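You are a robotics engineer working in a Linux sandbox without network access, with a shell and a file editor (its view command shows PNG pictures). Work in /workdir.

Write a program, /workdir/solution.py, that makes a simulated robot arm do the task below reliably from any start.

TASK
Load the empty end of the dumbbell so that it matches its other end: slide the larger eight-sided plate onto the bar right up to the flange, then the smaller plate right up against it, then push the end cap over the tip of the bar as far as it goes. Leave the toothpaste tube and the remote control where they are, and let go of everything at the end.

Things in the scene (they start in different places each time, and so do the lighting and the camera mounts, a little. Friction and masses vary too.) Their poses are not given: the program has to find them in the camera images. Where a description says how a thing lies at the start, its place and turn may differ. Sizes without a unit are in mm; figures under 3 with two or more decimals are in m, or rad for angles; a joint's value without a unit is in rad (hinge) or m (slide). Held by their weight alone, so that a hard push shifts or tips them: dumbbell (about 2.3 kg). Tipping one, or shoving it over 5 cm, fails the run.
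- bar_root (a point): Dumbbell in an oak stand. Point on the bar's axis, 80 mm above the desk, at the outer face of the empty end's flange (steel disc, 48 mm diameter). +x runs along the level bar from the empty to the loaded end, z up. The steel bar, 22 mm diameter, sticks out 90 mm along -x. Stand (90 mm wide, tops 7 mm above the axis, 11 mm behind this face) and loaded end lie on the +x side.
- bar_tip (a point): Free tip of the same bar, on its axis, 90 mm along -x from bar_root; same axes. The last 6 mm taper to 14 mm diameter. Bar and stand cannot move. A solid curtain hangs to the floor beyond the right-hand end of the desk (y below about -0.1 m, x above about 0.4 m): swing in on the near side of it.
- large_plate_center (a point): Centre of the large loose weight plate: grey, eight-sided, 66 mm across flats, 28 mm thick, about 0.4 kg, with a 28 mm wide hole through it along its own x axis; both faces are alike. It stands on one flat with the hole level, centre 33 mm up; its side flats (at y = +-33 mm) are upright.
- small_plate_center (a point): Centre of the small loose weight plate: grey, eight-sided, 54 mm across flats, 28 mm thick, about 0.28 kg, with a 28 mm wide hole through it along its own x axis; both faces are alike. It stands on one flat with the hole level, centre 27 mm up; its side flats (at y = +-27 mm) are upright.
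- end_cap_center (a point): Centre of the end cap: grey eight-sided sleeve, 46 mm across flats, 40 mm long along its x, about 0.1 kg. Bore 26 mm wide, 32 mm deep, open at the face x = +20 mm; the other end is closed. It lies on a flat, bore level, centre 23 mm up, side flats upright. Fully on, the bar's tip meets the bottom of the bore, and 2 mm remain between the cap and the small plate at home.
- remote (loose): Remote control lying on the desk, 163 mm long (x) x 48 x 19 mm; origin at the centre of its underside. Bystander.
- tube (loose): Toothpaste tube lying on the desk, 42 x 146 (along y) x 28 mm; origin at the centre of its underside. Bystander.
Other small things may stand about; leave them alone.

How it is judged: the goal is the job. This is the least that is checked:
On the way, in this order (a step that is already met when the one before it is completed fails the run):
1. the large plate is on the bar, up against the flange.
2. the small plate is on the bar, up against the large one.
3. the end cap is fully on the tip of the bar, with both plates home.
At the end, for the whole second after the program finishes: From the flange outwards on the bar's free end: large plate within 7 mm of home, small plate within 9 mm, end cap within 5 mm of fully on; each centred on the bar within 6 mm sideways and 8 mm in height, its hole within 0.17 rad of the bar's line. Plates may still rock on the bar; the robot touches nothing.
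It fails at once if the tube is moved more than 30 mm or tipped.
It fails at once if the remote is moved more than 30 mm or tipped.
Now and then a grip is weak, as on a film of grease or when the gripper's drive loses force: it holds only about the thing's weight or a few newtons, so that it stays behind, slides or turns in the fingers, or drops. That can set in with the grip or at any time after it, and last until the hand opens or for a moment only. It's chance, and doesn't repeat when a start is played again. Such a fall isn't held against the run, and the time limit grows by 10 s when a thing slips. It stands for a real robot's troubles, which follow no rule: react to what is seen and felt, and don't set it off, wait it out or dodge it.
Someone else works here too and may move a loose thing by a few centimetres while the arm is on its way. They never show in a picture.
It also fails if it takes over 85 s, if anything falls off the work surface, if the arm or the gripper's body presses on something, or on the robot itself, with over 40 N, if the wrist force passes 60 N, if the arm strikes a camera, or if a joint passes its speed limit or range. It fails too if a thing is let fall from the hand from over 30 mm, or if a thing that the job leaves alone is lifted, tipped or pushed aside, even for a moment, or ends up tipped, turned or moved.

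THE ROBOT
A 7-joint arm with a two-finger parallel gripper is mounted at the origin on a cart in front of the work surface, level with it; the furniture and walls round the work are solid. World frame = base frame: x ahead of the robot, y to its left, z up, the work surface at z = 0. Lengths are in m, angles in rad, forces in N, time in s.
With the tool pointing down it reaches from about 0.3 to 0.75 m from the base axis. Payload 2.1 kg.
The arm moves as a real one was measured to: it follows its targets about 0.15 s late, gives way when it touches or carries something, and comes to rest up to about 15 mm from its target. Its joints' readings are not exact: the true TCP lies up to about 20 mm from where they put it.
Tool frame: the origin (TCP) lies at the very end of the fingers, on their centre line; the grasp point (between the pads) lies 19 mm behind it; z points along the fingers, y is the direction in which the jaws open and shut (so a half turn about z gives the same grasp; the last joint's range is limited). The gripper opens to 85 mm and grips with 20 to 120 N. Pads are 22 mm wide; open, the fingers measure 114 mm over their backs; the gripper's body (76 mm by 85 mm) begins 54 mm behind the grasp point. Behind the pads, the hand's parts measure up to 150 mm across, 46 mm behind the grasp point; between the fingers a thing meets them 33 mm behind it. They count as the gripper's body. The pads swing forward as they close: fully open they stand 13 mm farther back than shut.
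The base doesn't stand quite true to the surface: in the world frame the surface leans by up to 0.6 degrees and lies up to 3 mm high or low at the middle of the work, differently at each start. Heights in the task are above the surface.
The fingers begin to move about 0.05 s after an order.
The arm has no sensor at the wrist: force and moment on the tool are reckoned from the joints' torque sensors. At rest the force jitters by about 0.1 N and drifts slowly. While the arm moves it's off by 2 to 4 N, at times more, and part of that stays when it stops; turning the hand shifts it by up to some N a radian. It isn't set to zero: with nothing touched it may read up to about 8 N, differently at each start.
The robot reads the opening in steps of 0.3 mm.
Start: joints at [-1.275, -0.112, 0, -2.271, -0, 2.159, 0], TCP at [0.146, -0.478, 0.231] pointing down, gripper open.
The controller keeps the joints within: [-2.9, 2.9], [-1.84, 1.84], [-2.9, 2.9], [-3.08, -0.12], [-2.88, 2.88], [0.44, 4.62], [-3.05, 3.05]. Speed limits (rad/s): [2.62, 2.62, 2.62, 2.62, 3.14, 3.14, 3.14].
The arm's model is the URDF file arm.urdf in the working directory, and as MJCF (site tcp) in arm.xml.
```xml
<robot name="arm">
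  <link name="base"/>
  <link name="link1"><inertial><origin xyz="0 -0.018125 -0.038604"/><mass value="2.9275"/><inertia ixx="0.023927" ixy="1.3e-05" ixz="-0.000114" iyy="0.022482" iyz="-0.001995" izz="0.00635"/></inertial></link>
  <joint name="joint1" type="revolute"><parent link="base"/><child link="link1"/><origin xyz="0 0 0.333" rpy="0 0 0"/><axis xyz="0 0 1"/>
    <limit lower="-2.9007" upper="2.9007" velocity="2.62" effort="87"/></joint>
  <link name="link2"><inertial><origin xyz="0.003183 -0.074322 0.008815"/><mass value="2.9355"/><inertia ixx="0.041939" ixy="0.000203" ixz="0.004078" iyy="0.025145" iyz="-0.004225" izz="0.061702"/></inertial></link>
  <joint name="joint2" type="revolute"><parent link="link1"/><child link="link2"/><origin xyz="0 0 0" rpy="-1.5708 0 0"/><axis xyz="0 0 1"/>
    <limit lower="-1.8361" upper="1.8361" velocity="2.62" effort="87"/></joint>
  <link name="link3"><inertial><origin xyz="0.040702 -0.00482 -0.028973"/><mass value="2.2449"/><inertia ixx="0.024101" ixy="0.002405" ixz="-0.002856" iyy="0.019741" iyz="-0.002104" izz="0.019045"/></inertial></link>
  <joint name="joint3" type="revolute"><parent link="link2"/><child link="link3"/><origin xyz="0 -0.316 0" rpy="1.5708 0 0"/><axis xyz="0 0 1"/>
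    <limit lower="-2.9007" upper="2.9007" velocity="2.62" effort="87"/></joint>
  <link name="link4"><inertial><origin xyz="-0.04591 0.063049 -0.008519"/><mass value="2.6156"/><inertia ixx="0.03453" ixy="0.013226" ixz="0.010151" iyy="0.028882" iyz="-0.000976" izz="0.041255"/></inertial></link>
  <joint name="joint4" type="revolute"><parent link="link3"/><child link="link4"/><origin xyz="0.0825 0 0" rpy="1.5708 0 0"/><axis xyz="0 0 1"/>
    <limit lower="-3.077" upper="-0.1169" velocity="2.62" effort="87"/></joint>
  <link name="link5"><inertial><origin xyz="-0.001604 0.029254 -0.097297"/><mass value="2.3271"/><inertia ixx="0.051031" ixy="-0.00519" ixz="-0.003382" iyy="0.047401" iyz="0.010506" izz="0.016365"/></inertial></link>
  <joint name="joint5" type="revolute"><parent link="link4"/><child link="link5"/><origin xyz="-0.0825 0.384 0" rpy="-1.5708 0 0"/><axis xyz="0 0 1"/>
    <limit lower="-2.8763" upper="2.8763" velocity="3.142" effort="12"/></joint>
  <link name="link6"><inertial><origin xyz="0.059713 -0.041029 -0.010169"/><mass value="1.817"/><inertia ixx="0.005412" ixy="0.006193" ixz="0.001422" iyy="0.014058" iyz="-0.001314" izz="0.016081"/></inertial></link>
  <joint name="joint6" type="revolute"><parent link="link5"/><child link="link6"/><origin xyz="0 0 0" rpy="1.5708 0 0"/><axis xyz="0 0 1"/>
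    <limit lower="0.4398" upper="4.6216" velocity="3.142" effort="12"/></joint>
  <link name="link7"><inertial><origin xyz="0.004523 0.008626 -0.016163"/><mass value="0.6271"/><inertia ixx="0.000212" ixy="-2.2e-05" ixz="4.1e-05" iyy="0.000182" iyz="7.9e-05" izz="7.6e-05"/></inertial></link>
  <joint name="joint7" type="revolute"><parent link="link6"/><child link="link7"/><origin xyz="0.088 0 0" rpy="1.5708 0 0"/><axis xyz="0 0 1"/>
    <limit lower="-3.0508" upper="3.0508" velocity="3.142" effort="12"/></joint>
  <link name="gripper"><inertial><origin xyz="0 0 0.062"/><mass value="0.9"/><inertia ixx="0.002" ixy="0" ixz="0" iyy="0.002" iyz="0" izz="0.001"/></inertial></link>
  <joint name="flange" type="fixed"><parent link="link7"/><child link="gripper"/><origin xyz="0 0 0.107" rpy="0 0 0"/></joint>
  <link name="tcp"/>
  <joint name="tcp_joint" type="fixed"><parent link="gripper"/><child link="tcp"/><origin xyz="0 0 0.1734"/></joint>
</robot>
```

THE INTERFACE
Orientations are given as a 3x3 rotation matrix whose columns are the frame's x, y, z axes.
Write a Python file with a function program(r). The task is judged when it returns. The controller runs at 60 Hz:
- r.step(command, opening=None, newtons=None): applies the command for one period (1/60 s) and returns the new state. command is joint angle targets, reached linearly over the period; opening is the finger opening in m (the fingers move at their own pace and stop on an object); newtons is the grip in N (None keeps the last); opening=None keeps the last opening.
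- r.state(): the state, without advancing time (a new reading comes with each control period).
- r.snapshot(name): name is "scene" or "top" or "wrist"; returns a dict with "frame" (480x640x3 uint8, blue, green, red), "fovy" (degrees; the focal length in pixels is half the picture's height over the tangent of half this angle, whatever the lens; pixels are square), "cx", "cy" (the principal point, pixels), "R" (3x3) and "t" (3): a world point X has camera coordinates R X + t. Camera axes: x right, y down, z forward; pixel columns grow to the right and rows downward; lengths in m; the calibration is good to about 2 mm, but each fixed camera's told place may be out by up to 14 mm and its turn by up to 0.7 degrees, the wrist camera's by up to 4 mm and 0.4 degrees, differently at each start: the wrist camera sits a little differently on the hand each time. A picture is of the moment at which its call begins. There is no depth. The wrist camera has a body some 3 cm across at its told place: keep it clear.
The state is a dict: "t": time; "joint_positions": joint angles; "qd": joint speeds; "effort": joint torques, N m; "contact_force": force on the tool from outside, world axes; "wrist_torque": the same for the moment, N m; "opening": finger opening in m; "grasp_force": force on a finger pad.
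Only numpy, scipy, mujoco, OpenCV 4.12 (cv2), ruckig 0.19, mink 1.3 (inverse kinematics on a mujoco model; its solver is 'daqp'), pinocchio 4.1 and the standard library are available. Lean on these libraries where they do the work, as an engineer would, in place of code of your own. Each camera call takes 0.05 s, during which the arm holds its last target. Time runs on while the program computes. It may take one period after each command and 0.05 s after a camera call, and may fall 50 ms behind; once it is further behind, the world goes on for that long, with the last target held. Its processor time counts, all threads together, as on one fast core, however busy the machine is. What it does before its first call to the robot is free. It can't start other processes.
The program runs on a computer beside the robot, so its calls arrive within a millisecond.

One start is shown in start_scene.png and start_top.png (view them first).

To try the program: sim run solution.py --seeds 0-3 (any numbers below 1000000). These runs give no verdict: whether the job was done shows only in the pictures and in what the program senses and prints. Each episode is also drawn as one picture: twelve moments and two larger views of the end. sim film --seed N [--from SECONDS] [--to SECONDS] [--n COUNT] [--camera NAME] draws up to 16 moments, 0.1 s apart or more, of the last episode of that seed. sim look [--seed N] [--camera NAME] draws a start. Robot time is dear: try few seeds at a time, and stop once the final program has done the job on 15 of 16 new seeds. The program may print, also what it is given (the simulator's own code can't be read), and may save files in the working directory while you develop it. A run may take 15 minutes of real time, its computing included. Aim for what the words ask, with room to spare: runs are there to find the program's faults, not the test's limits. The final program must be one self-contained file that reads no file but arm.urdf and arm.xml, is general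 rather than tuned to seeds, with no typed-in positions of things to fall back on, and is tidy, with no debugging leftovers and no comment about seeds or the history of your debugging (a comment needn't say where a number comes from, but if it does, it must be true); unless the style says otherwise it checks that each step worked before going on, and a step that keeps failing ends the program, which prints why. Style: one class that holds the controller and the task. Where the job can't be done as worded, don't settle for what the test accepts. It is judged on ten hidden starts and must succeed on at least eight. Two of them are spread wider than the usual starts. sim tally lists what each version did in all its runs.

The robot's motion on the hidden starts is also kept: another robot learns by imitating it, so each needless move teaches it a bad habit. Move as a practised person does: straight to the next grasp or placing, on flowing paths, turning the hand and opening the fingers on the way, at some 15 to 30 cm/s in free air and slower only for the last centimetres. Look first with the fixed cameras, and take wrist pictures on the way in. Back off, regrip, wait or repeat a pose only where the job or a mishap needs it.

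View /workdir/start_scene.png

View /workdir/start_top.png

```bash
cd /workdir; ls -la; cat arm.xml; sim --help; nproc; python -V
```

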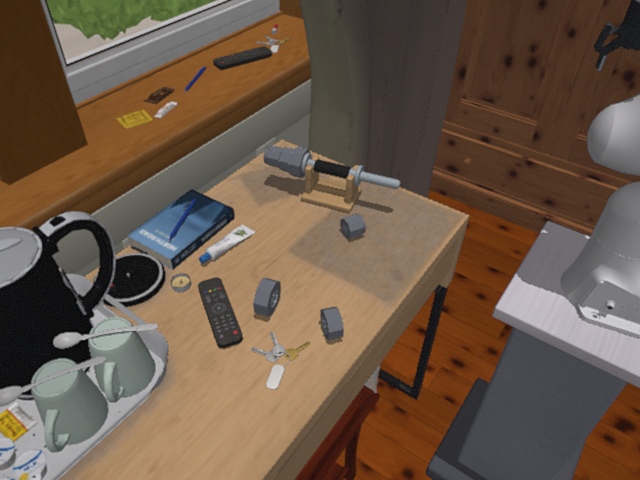

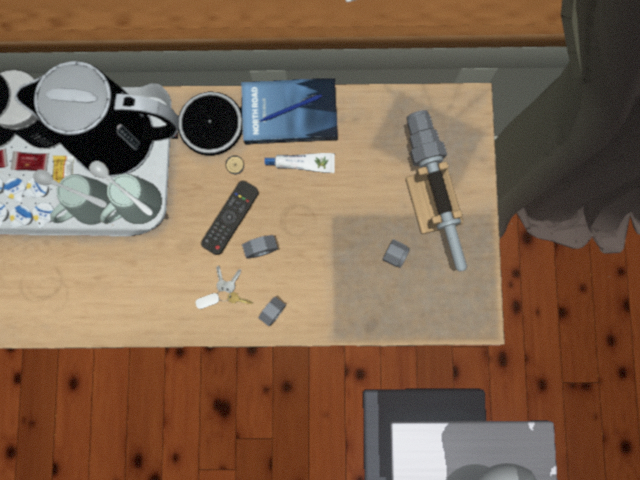

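```text
total 964
drwxr-xr-x  3 agent agent   4096 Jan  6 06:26 .
drwxr-xr-x 23 root  root    4096 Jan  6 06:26 ..
-rw-r--r--  1 agent agent   3548 Jan  1  1970 arm.urdf
-rw-r--r--  1 agent agent   2521 Jan  1  1970 arm.xml
drwxr-xr-x  2 agent agent   4096 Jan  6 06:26 pics
-rw-r--r--  1 agent agent 473098 Jan  1  1970 start_scene.png
-rw-r--r--  1 agent agent 488387 Jan  1  1970 start_top.png
<mujoco model="arm">
  <compiler angle="radian" eulerseq="XYZ"/>
  <worldbody>
    <body name="link1" pos="0 0 0.333" euler="0 0 0">
      <joint name="joint1" axis="0 0 1" range="-2.9007 2.9007" armature="0.135"/>
      <inertial pos="0 -0.018125 -0.038604" mass="2.9275" fullinertia="0.023927 0.022482 0.00635 1.3e-05 -0.000114 -0.001995"/>
      <body name="link2" pos="0 0 0" euler="-1.5708 0 0">
        <joint name="joint2" axis="0 0 1" range="-1.8361 1.8361" armature="0.271"/>
        <inertial pos="0.003183 -0.074322 0.008815" mass="2.9355" fullinertia="0.041939 0.025145 0.061702 0.000203 0.004078 -0.004225"/>
        <body name="link3" pos="0 -0.316 0" euler="1.5708 0 0">
          <joint name="joint3" axis="0 0 1" range="-2.9007 2.9007" armature="0.0984"/>
          <inertial pos="0.040702 -0.00482 -0.028973" mass="2.2449" fullinertia="0.024101 0.019741 0.019045 0.002405 -0.002856 -0.002104"/>
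          <body name="link4" pos="0.0825 0 0" euler="1.5708 0 0">
            <joint name="joint4" axis="0 0 1" range="-3.077 -0.1169" armature="0.0771"/>
            <inertial pos="-0.04591 0.063049 -0.008519" mass="2.6156" fullinertia="0.03453 0.028882 0.041255 0.013226 0.010151 -0.000976"/>
            <body name="link5" pos="-0.0825 0.384 0" euler="-1.5708 0 0">
              <joint name="joint5" axis="0 0 1" range="-2.8763 2.8763" armature="0.0378"/>
              <inertial pos="-0.001604 0.029254 -0.097297" mass="2.3271" fullinertia="0.051031 0.047401 0.016365 -0.00519 -0.003382 0.010506"/>
              <body name="link6" pos="0 0 0" euler="1.5708 0 0">
                <joint name="joint6" axis="0 0 1" range="0.4398 4.6216" armature="0.0402"/>
                <inertial pos="0.059713 -0.041029 -0.010169" mass="1.817" fullinertia="0.005412 0.014058 0.016081 0.006193 0.001422 -0.001314"/>
                <body name="link7" pos="0.088 0 0" euler="1.5708 0 0">
                  <joint name="joint7" axis="0 0 1" range="-3.0508 3.0508" armature="0.0228"/>
                  <inertial pos="0.004523 0.008626 -0.016163" mass="0.6271" fullinertia="0.000212 0.000182 7.6e-05 -2.2e-05 4.1e-05 7.9e-05"/>
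                  <body name="gripper" pos="0 0 0.107" euler="0 0 0">
                    <inertial pos="0 0 0.062" mass="0.9" diaginertia="0.002 0.002 0.001"/>
                    <site name="tcp" pos="0 0 0.1734"/>
                  </body>
                </body>
              </body>
            </body>
          </body>
        </body>
      </body>
    </body>
  </worldbody>
</mujoco>usage: sim [-h] {run,look,film,tally} ...

positional arguments:
  {run,look,film,tally}

options:
  -h, --help            show this help message and exit
4
Python 3.13.15
```

```bash
cd /workdir; for c in run look film tally; do sim $c --help; done; sim look --seed 1; ls pics
```

```text
usage: sim run [-h] [--seeds SEEDS] [--film] program

positional arguments:
  program

options:
  -h, --help     show this help message and exit
  --seeds SEEDS
  --film
usage: sim look [-h] [--seed SEED] [--camera CAMERA]

options:
  -h, --help       show this help message and exit
  --seed SEED
  --camera CAMERA
usage: sim film [-h] [--seed SEED] [--from START] [--to STOP] [--n N]
                [--camera CAMERA]

options:
  -h, --help       show this help message and exit
  --seed SEED
  --from START
  --to STOP
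  --n N
  --camera CAMERA
usage: sim tally [-h] [program]

positional arguments:
  program

options:
  -h, --help  show this help message and exit
picture: /workdir/pics/look_1.png
look_1.png
```

```bash
cd /workdir; for s in 0 2 3 4 5 6 7 8 9 10 11 12 13; do sim look --seed $s --camera top; done; sim look --seed 1 --camera wrist; ls pics; python -c "
import cv2,glob
for f in glob.glob('pics/*'): print(f,cv2.imread(f).shape)"
```

View /workdir/pics/look_1.png

```text
picture: /workdir/pics/look_2.png
picture: /workdir/pics/look_3.png
picture: /workdir/pics/look_4.png
picture: /workdir/pics/look_5.png
picture: /workdir/pics/look_6.png
picture: /workdir/pics/look_7.png
picture: /workdir/pics/look_8.png
picture: /workdir/pics/look_9.png
picture: /workdir/pics/look_10.png
picture: /workdir/pics/look_11.png
picture: /workdir/pics/look_12.png
picture: /workdir/pics/look_13.png
picture: /workdir/pics/look_14.png
picture: /workdir/pics/look_15.png
look_1.png
look_10.png
look_11.png
look_12.png
look_13.png
look_14.png
look_15.png
look_2.png
look_3.png
look_4.png
look_5.png
look_6.png
look_7.png
look_8.png
look_9.png
pics/look_12.png (480, 640, 3)
pics/look_5.png (480, 640, 3)
pics/look_10.png (480, 640, 3)
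pics/look_8.png (480, 640, 3)
pics/look_9.png (480, 640, 3)
pics/look_4.png (480, 640, 3)
pics/look_3.png (480, 640, 3)
pics/look_6.png (480, 640, 3)
pics/look_7.png (480, 640, 3)
pics/look_14.png (480, 640, 3)
pics/look_13.png (480, 640, 3)
pics/look_11.png (480, 640, 3)
pics/look_15.png (480, 640, 3)
pics/look_1.png (480, 640, 3)
pics/look_2.png (480, 640, 3)
```

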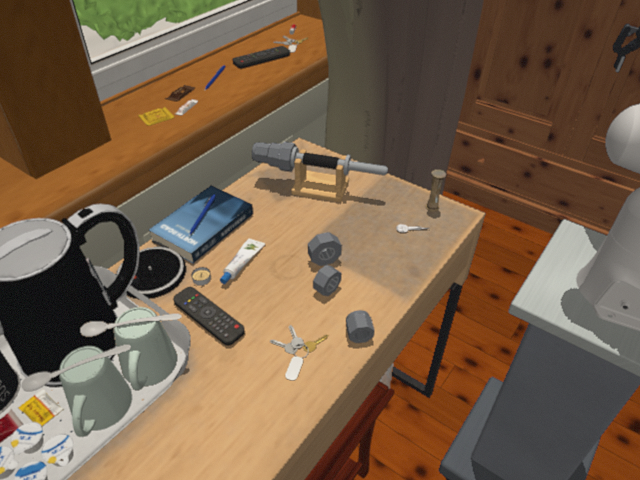

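```bash
cd /workdir; python -c "
import cv2,numpy as np
ims=[cv2.resize(cv2.imread(f'pics/look_{i}.png')[70:360,150:530],None,fx=1.3,fy=1.3,interpolation=cv2.INTER_CUBIC) for i in range(2,14)]
cv2.imwrite('m.png',np.vstack([np.hstack(ims[i*4:i*4+4]) for i in range(3)]))"
```

View /workdir/m.png

View /workdir/pics/look_15.png

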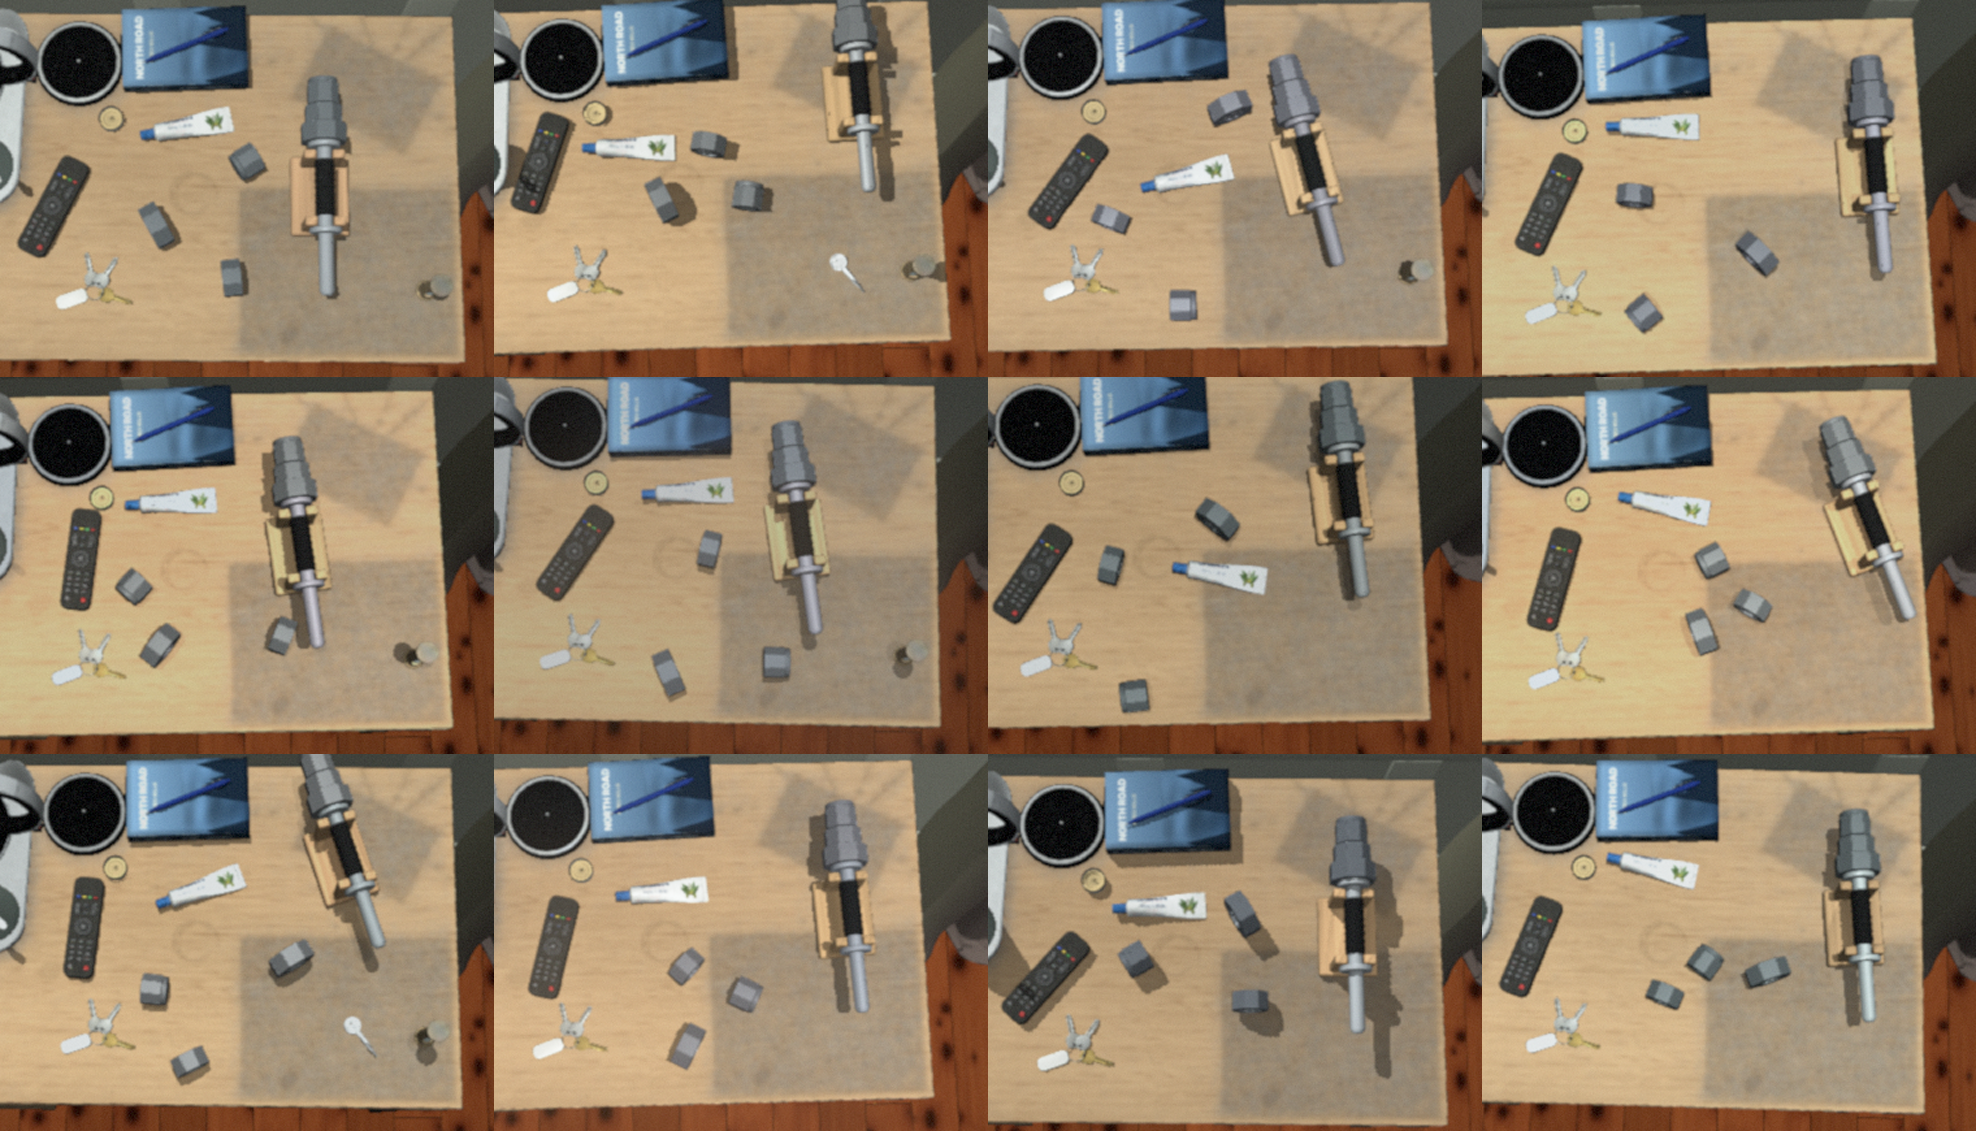

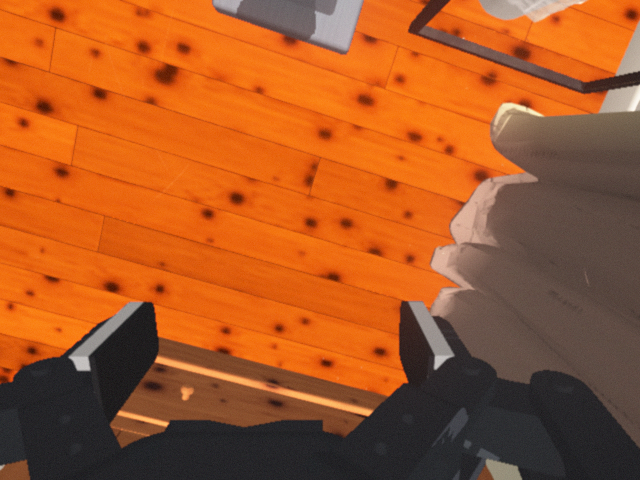

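```bash
cd /workdir; mkdir -p data; cat > grab.py <<'E'
import pickle,time,numpy as np,os,glob
def program(r):
    d={n:r.snapshot(n) for n in ("scene","top","wrist")}
    d['state']=r.state()
    n=len(glob.glob('data/s_*'))
    fn=f'data/s_{time.time():.3f}.pkl'
    pickle.dump(d,open(fn,'wb'))
    print(fn)
    np.set_printoptions(precision=4,suppress=True)
    for n in ("scene","top","wrist"):
        s=d[n]; R=np.array(s['R']);print(n,list(s.keys()),s['fovy'],s['cx'],s['cy'],-R.T@s['t'],R.ravel())
    print(d['state'])
E
sim run grab.py --seeds 0-3
```

```text
seed 0: ran (1.45 s)
  peaks (forces smoothed over 0.04 s; joint_speed as a share of its limit): {'wrist_N': 0.06, 'joint_speed': 0.0}
  printed:
    data/s_1799216934.799.pkl
    scene ['frame', 'fovy', 'cx', 'cy', 'R', 't'] 49.17941345113259 311.09527080547105 236.1662840212283 [0.0406 0.894  0.7819] [-0.8293 -0.5584 -0.0221 -0.366   0.5726 -0.7336  0.4223 -0.6003 -0.6792]
    top ['frame', 'fovy', 'cx', 'cy', 'R', 't'] 38.444243795538746 318.9181675020187 233.74355781239646 [0.3115 0.2976 1.3796] [-0.0031 -1.     -0.004  -0.9872  0.0037 -0.1597  0.1597  0.0034 -0.9872]
    wrist ['frame', 'fovy', 'cx', 'cy', 'R', 't'] 61.60947494311412 321.39337989328305 235.3263194291301 [ 0.1387 -0.4105  0.3735] [ 0.9562  0.2926 -0.0004  0.2828 -0.9239  0.2577  0.075  -0.2465 -0.9662]
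    {'t': 0.15, 'joint_positions': array([-1.275 , -0.108 , -0.    , -2.2701,  0.    ,  2.1593, -0.    ]), 'qd': array([ 0.0007,  0.0005, -0.0012,  0.0007,  0.0018,  0.0006,  0.0002]), 'effort': array([ -1.5105, -29.6702,  -1.619 ,  25.8346,   0.3941,   3.3259,
             0.052 ]), 'contact_force': array([ 2.1021,  2.4779, -4.0927]), 'wrist_torque': array([ 0.3906, -0.1627,  0.1047]), 'grasp_force': 0.0, 'opening': 0.08544900000000001}
seed 1: ran (1.45 s)
  peaks (forces smoothed over 0.04 s; joint_speed as a share of its limit): {'wrist_N': 0.04, 'joint_speed': 0.0}
  printed:
    data/s_1799216934.169.pkl
    scene ['frame', 'fovy', 'cx', 'cy', 'R', 't'] 49.17941345113259 311.09527080547105 236.1662840212283 [0.0665 0.9195 0.774 ] [-0.7962 -0.605  -0.0003 -0.4095  0.5392 -0.7359  0.4454 -0.5858 -0.6771]
    top ['frame', 'fovy', 'cx', 'cy', 'R', 't'] 38.444243795538746 318.9181675020187 233.74355781239646 [0.3125 0.2984 1.3675] [-0.0189 -0.9998 -0.0005 -0.9916  0.0188 -0.1281  0.1281 -0.0019 -0.9918]
    wrist ['frame', 'fovy', 'cx', 'cy', 'R', 't'] 61.60947494311412 321.39337989328305 235.3263194291301 [ 0.1387 -0.4105  0.3735] [ 0.9562  0.2926 -0.0004  0.2828 -0.9239  0.2577  0.0751 -0.2465 -0.9662]
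    {'t': 0.15, 'joint_positions': array([-1.275 , -0.108 , -0.    , -2.2701, -0.    ,  2.1593, -0.    ]), 'qd': array([-0.001 ,  0.    , -0.0012, -0.0019, -0.0007, -0.0008, -0.0007]), 'effort': array([  0.7794, -28.2844,   0.6937,  22.8577,   0.709 ,   2.1893,
            -0.0638]), 'contact_force': array([-0.0585, -3.4968, -1.1144]), 'wrist_torque': array([-0.0104,  0.0006, -0.0179]), 'grasp_force': 0.0, 'opening': 0.08544900000000001}
seed 2: ran (1.45 s)
  peaks (forces smoothed over 0.04 s; joint_speed as a share of its limit): {'wrist_N': 0.06, 'joint_speed': 0.0}
  printed:
    data/s_1799216934.711.pkl
    scene ['frame', 'fovy', 'cx', 'cy', 'R', 't'] 49.17941345113259 311.09527080547105 236.1662840212283 [0.0319 0.8991 0.7792] [-0.8045 -0.5939 -0.008  -0.4002  0.5519 -0.7316  0.4389 -0.5854 -0.6817]
    top ['frame', 'fovy', 'cx', 'cy', 'R', 't'] 38.444243795538746 318.9181675020187 233.74355781239646 [0.292  0.2765 1.4028] [-0.0303 -0.9994 -0.0165 -0.9864  0.0326 -0.1609  0.1614  0.0114 -0.9868]
    wrist ['frame', 'fovy', 'cx', 'cy', 'R', 't'] 61.60947494311412 321.39337989328305 235.3263194291301 [ 0.1387 -0.4105  0.3735] [ 0.9562  0.2926 -0.0004  0.2828 -0.9239  0.2577  0.075  -0.2465 -0.9662]
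    {'t': 0.15, 'joint_positions': array([-1.275 , -0.108 ,  0.    , -2.2701, -0.    ,  2.1593, -0.    ]), 'qd': array([ 0.0009, -0.0008,  0.0014, -0.0009, -0.0005,  0.0019,  0.0021]), 'effort': array([  0.0406, -29.388 ,  -0.0534,  24.8658,   0.4471,   2.7431,
            -0.0097]), 'contact_force': array([-0.215 , -0.5729, -3.8499]), 'wrist_torque': array([ 0.0932, -0.3046,  0.0321]), 'grasp_force': 0.0, 'opening': 0.08544900000000001}
seed 3: ran (1.45 s)
  peaks (forces smoothed over 0.04 s; joint_speed as a share of its limit): {'wrist_N': 0.07, 'joint_speed': 0.0}
  printed:
    data/s_1799216935.255.pkl
    scene ['frame', 'fovy', 'cx', 'cy', 'R', 't'] 49.17941345113259 311.09527080547105 236.1662840212283 [0.0377 0.9158 0.7761] [-0.7914 -0.6112  0.0078 -0.4135  0.526  -0.7432  0.4502 -0.5915 -0.669 ]
    top ['frame', 'fovy', 'cx', 'cy', 'R', 't'] 38.444243795538746 318.9181675020187 233.74355781239646 [0.2949 0.2823 1.3926] [-0.0121 -0.9999 -0.003  -0.9881  0.0124 -0.1531  0.1531  0.0011 -0.9882]
    wrist ['frame', 'fovy', 'cx', 'cy', 'R', 't'] 61.60947494311412 321.39337989328305 235.3263194291301 [ 0.1387 -0.4105  0.3735] [ 0.9562  0.2926 -0.0004  0.2828 -0.9239  0.2577  0.0751 -0.2465 -0.9662]
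    {'t': 0.15, 'joint_positions': array([-1.275 , -0.108 ,  0.    , -2.2701,  0.    ,  2.1593, -0.    ]), 'qd': array([ 0.0007,  0.0005,  0.0004, -0.0001,  0.0003,  0.0011, -0.0022]), 'effort': array([ -1.0392, -26.7582,  -1.1795,  22.523 ,   0.5665,   2.2961,
             0.0001]), 'contact_force': array([1.3448, 0.6326, 1.408 ]), 'wrist_torque': array([-0.0186, -0.1028,  0.0592]), 'grasp_force': 0.0, 'opening': 0.08544900000000001}
4 run
```

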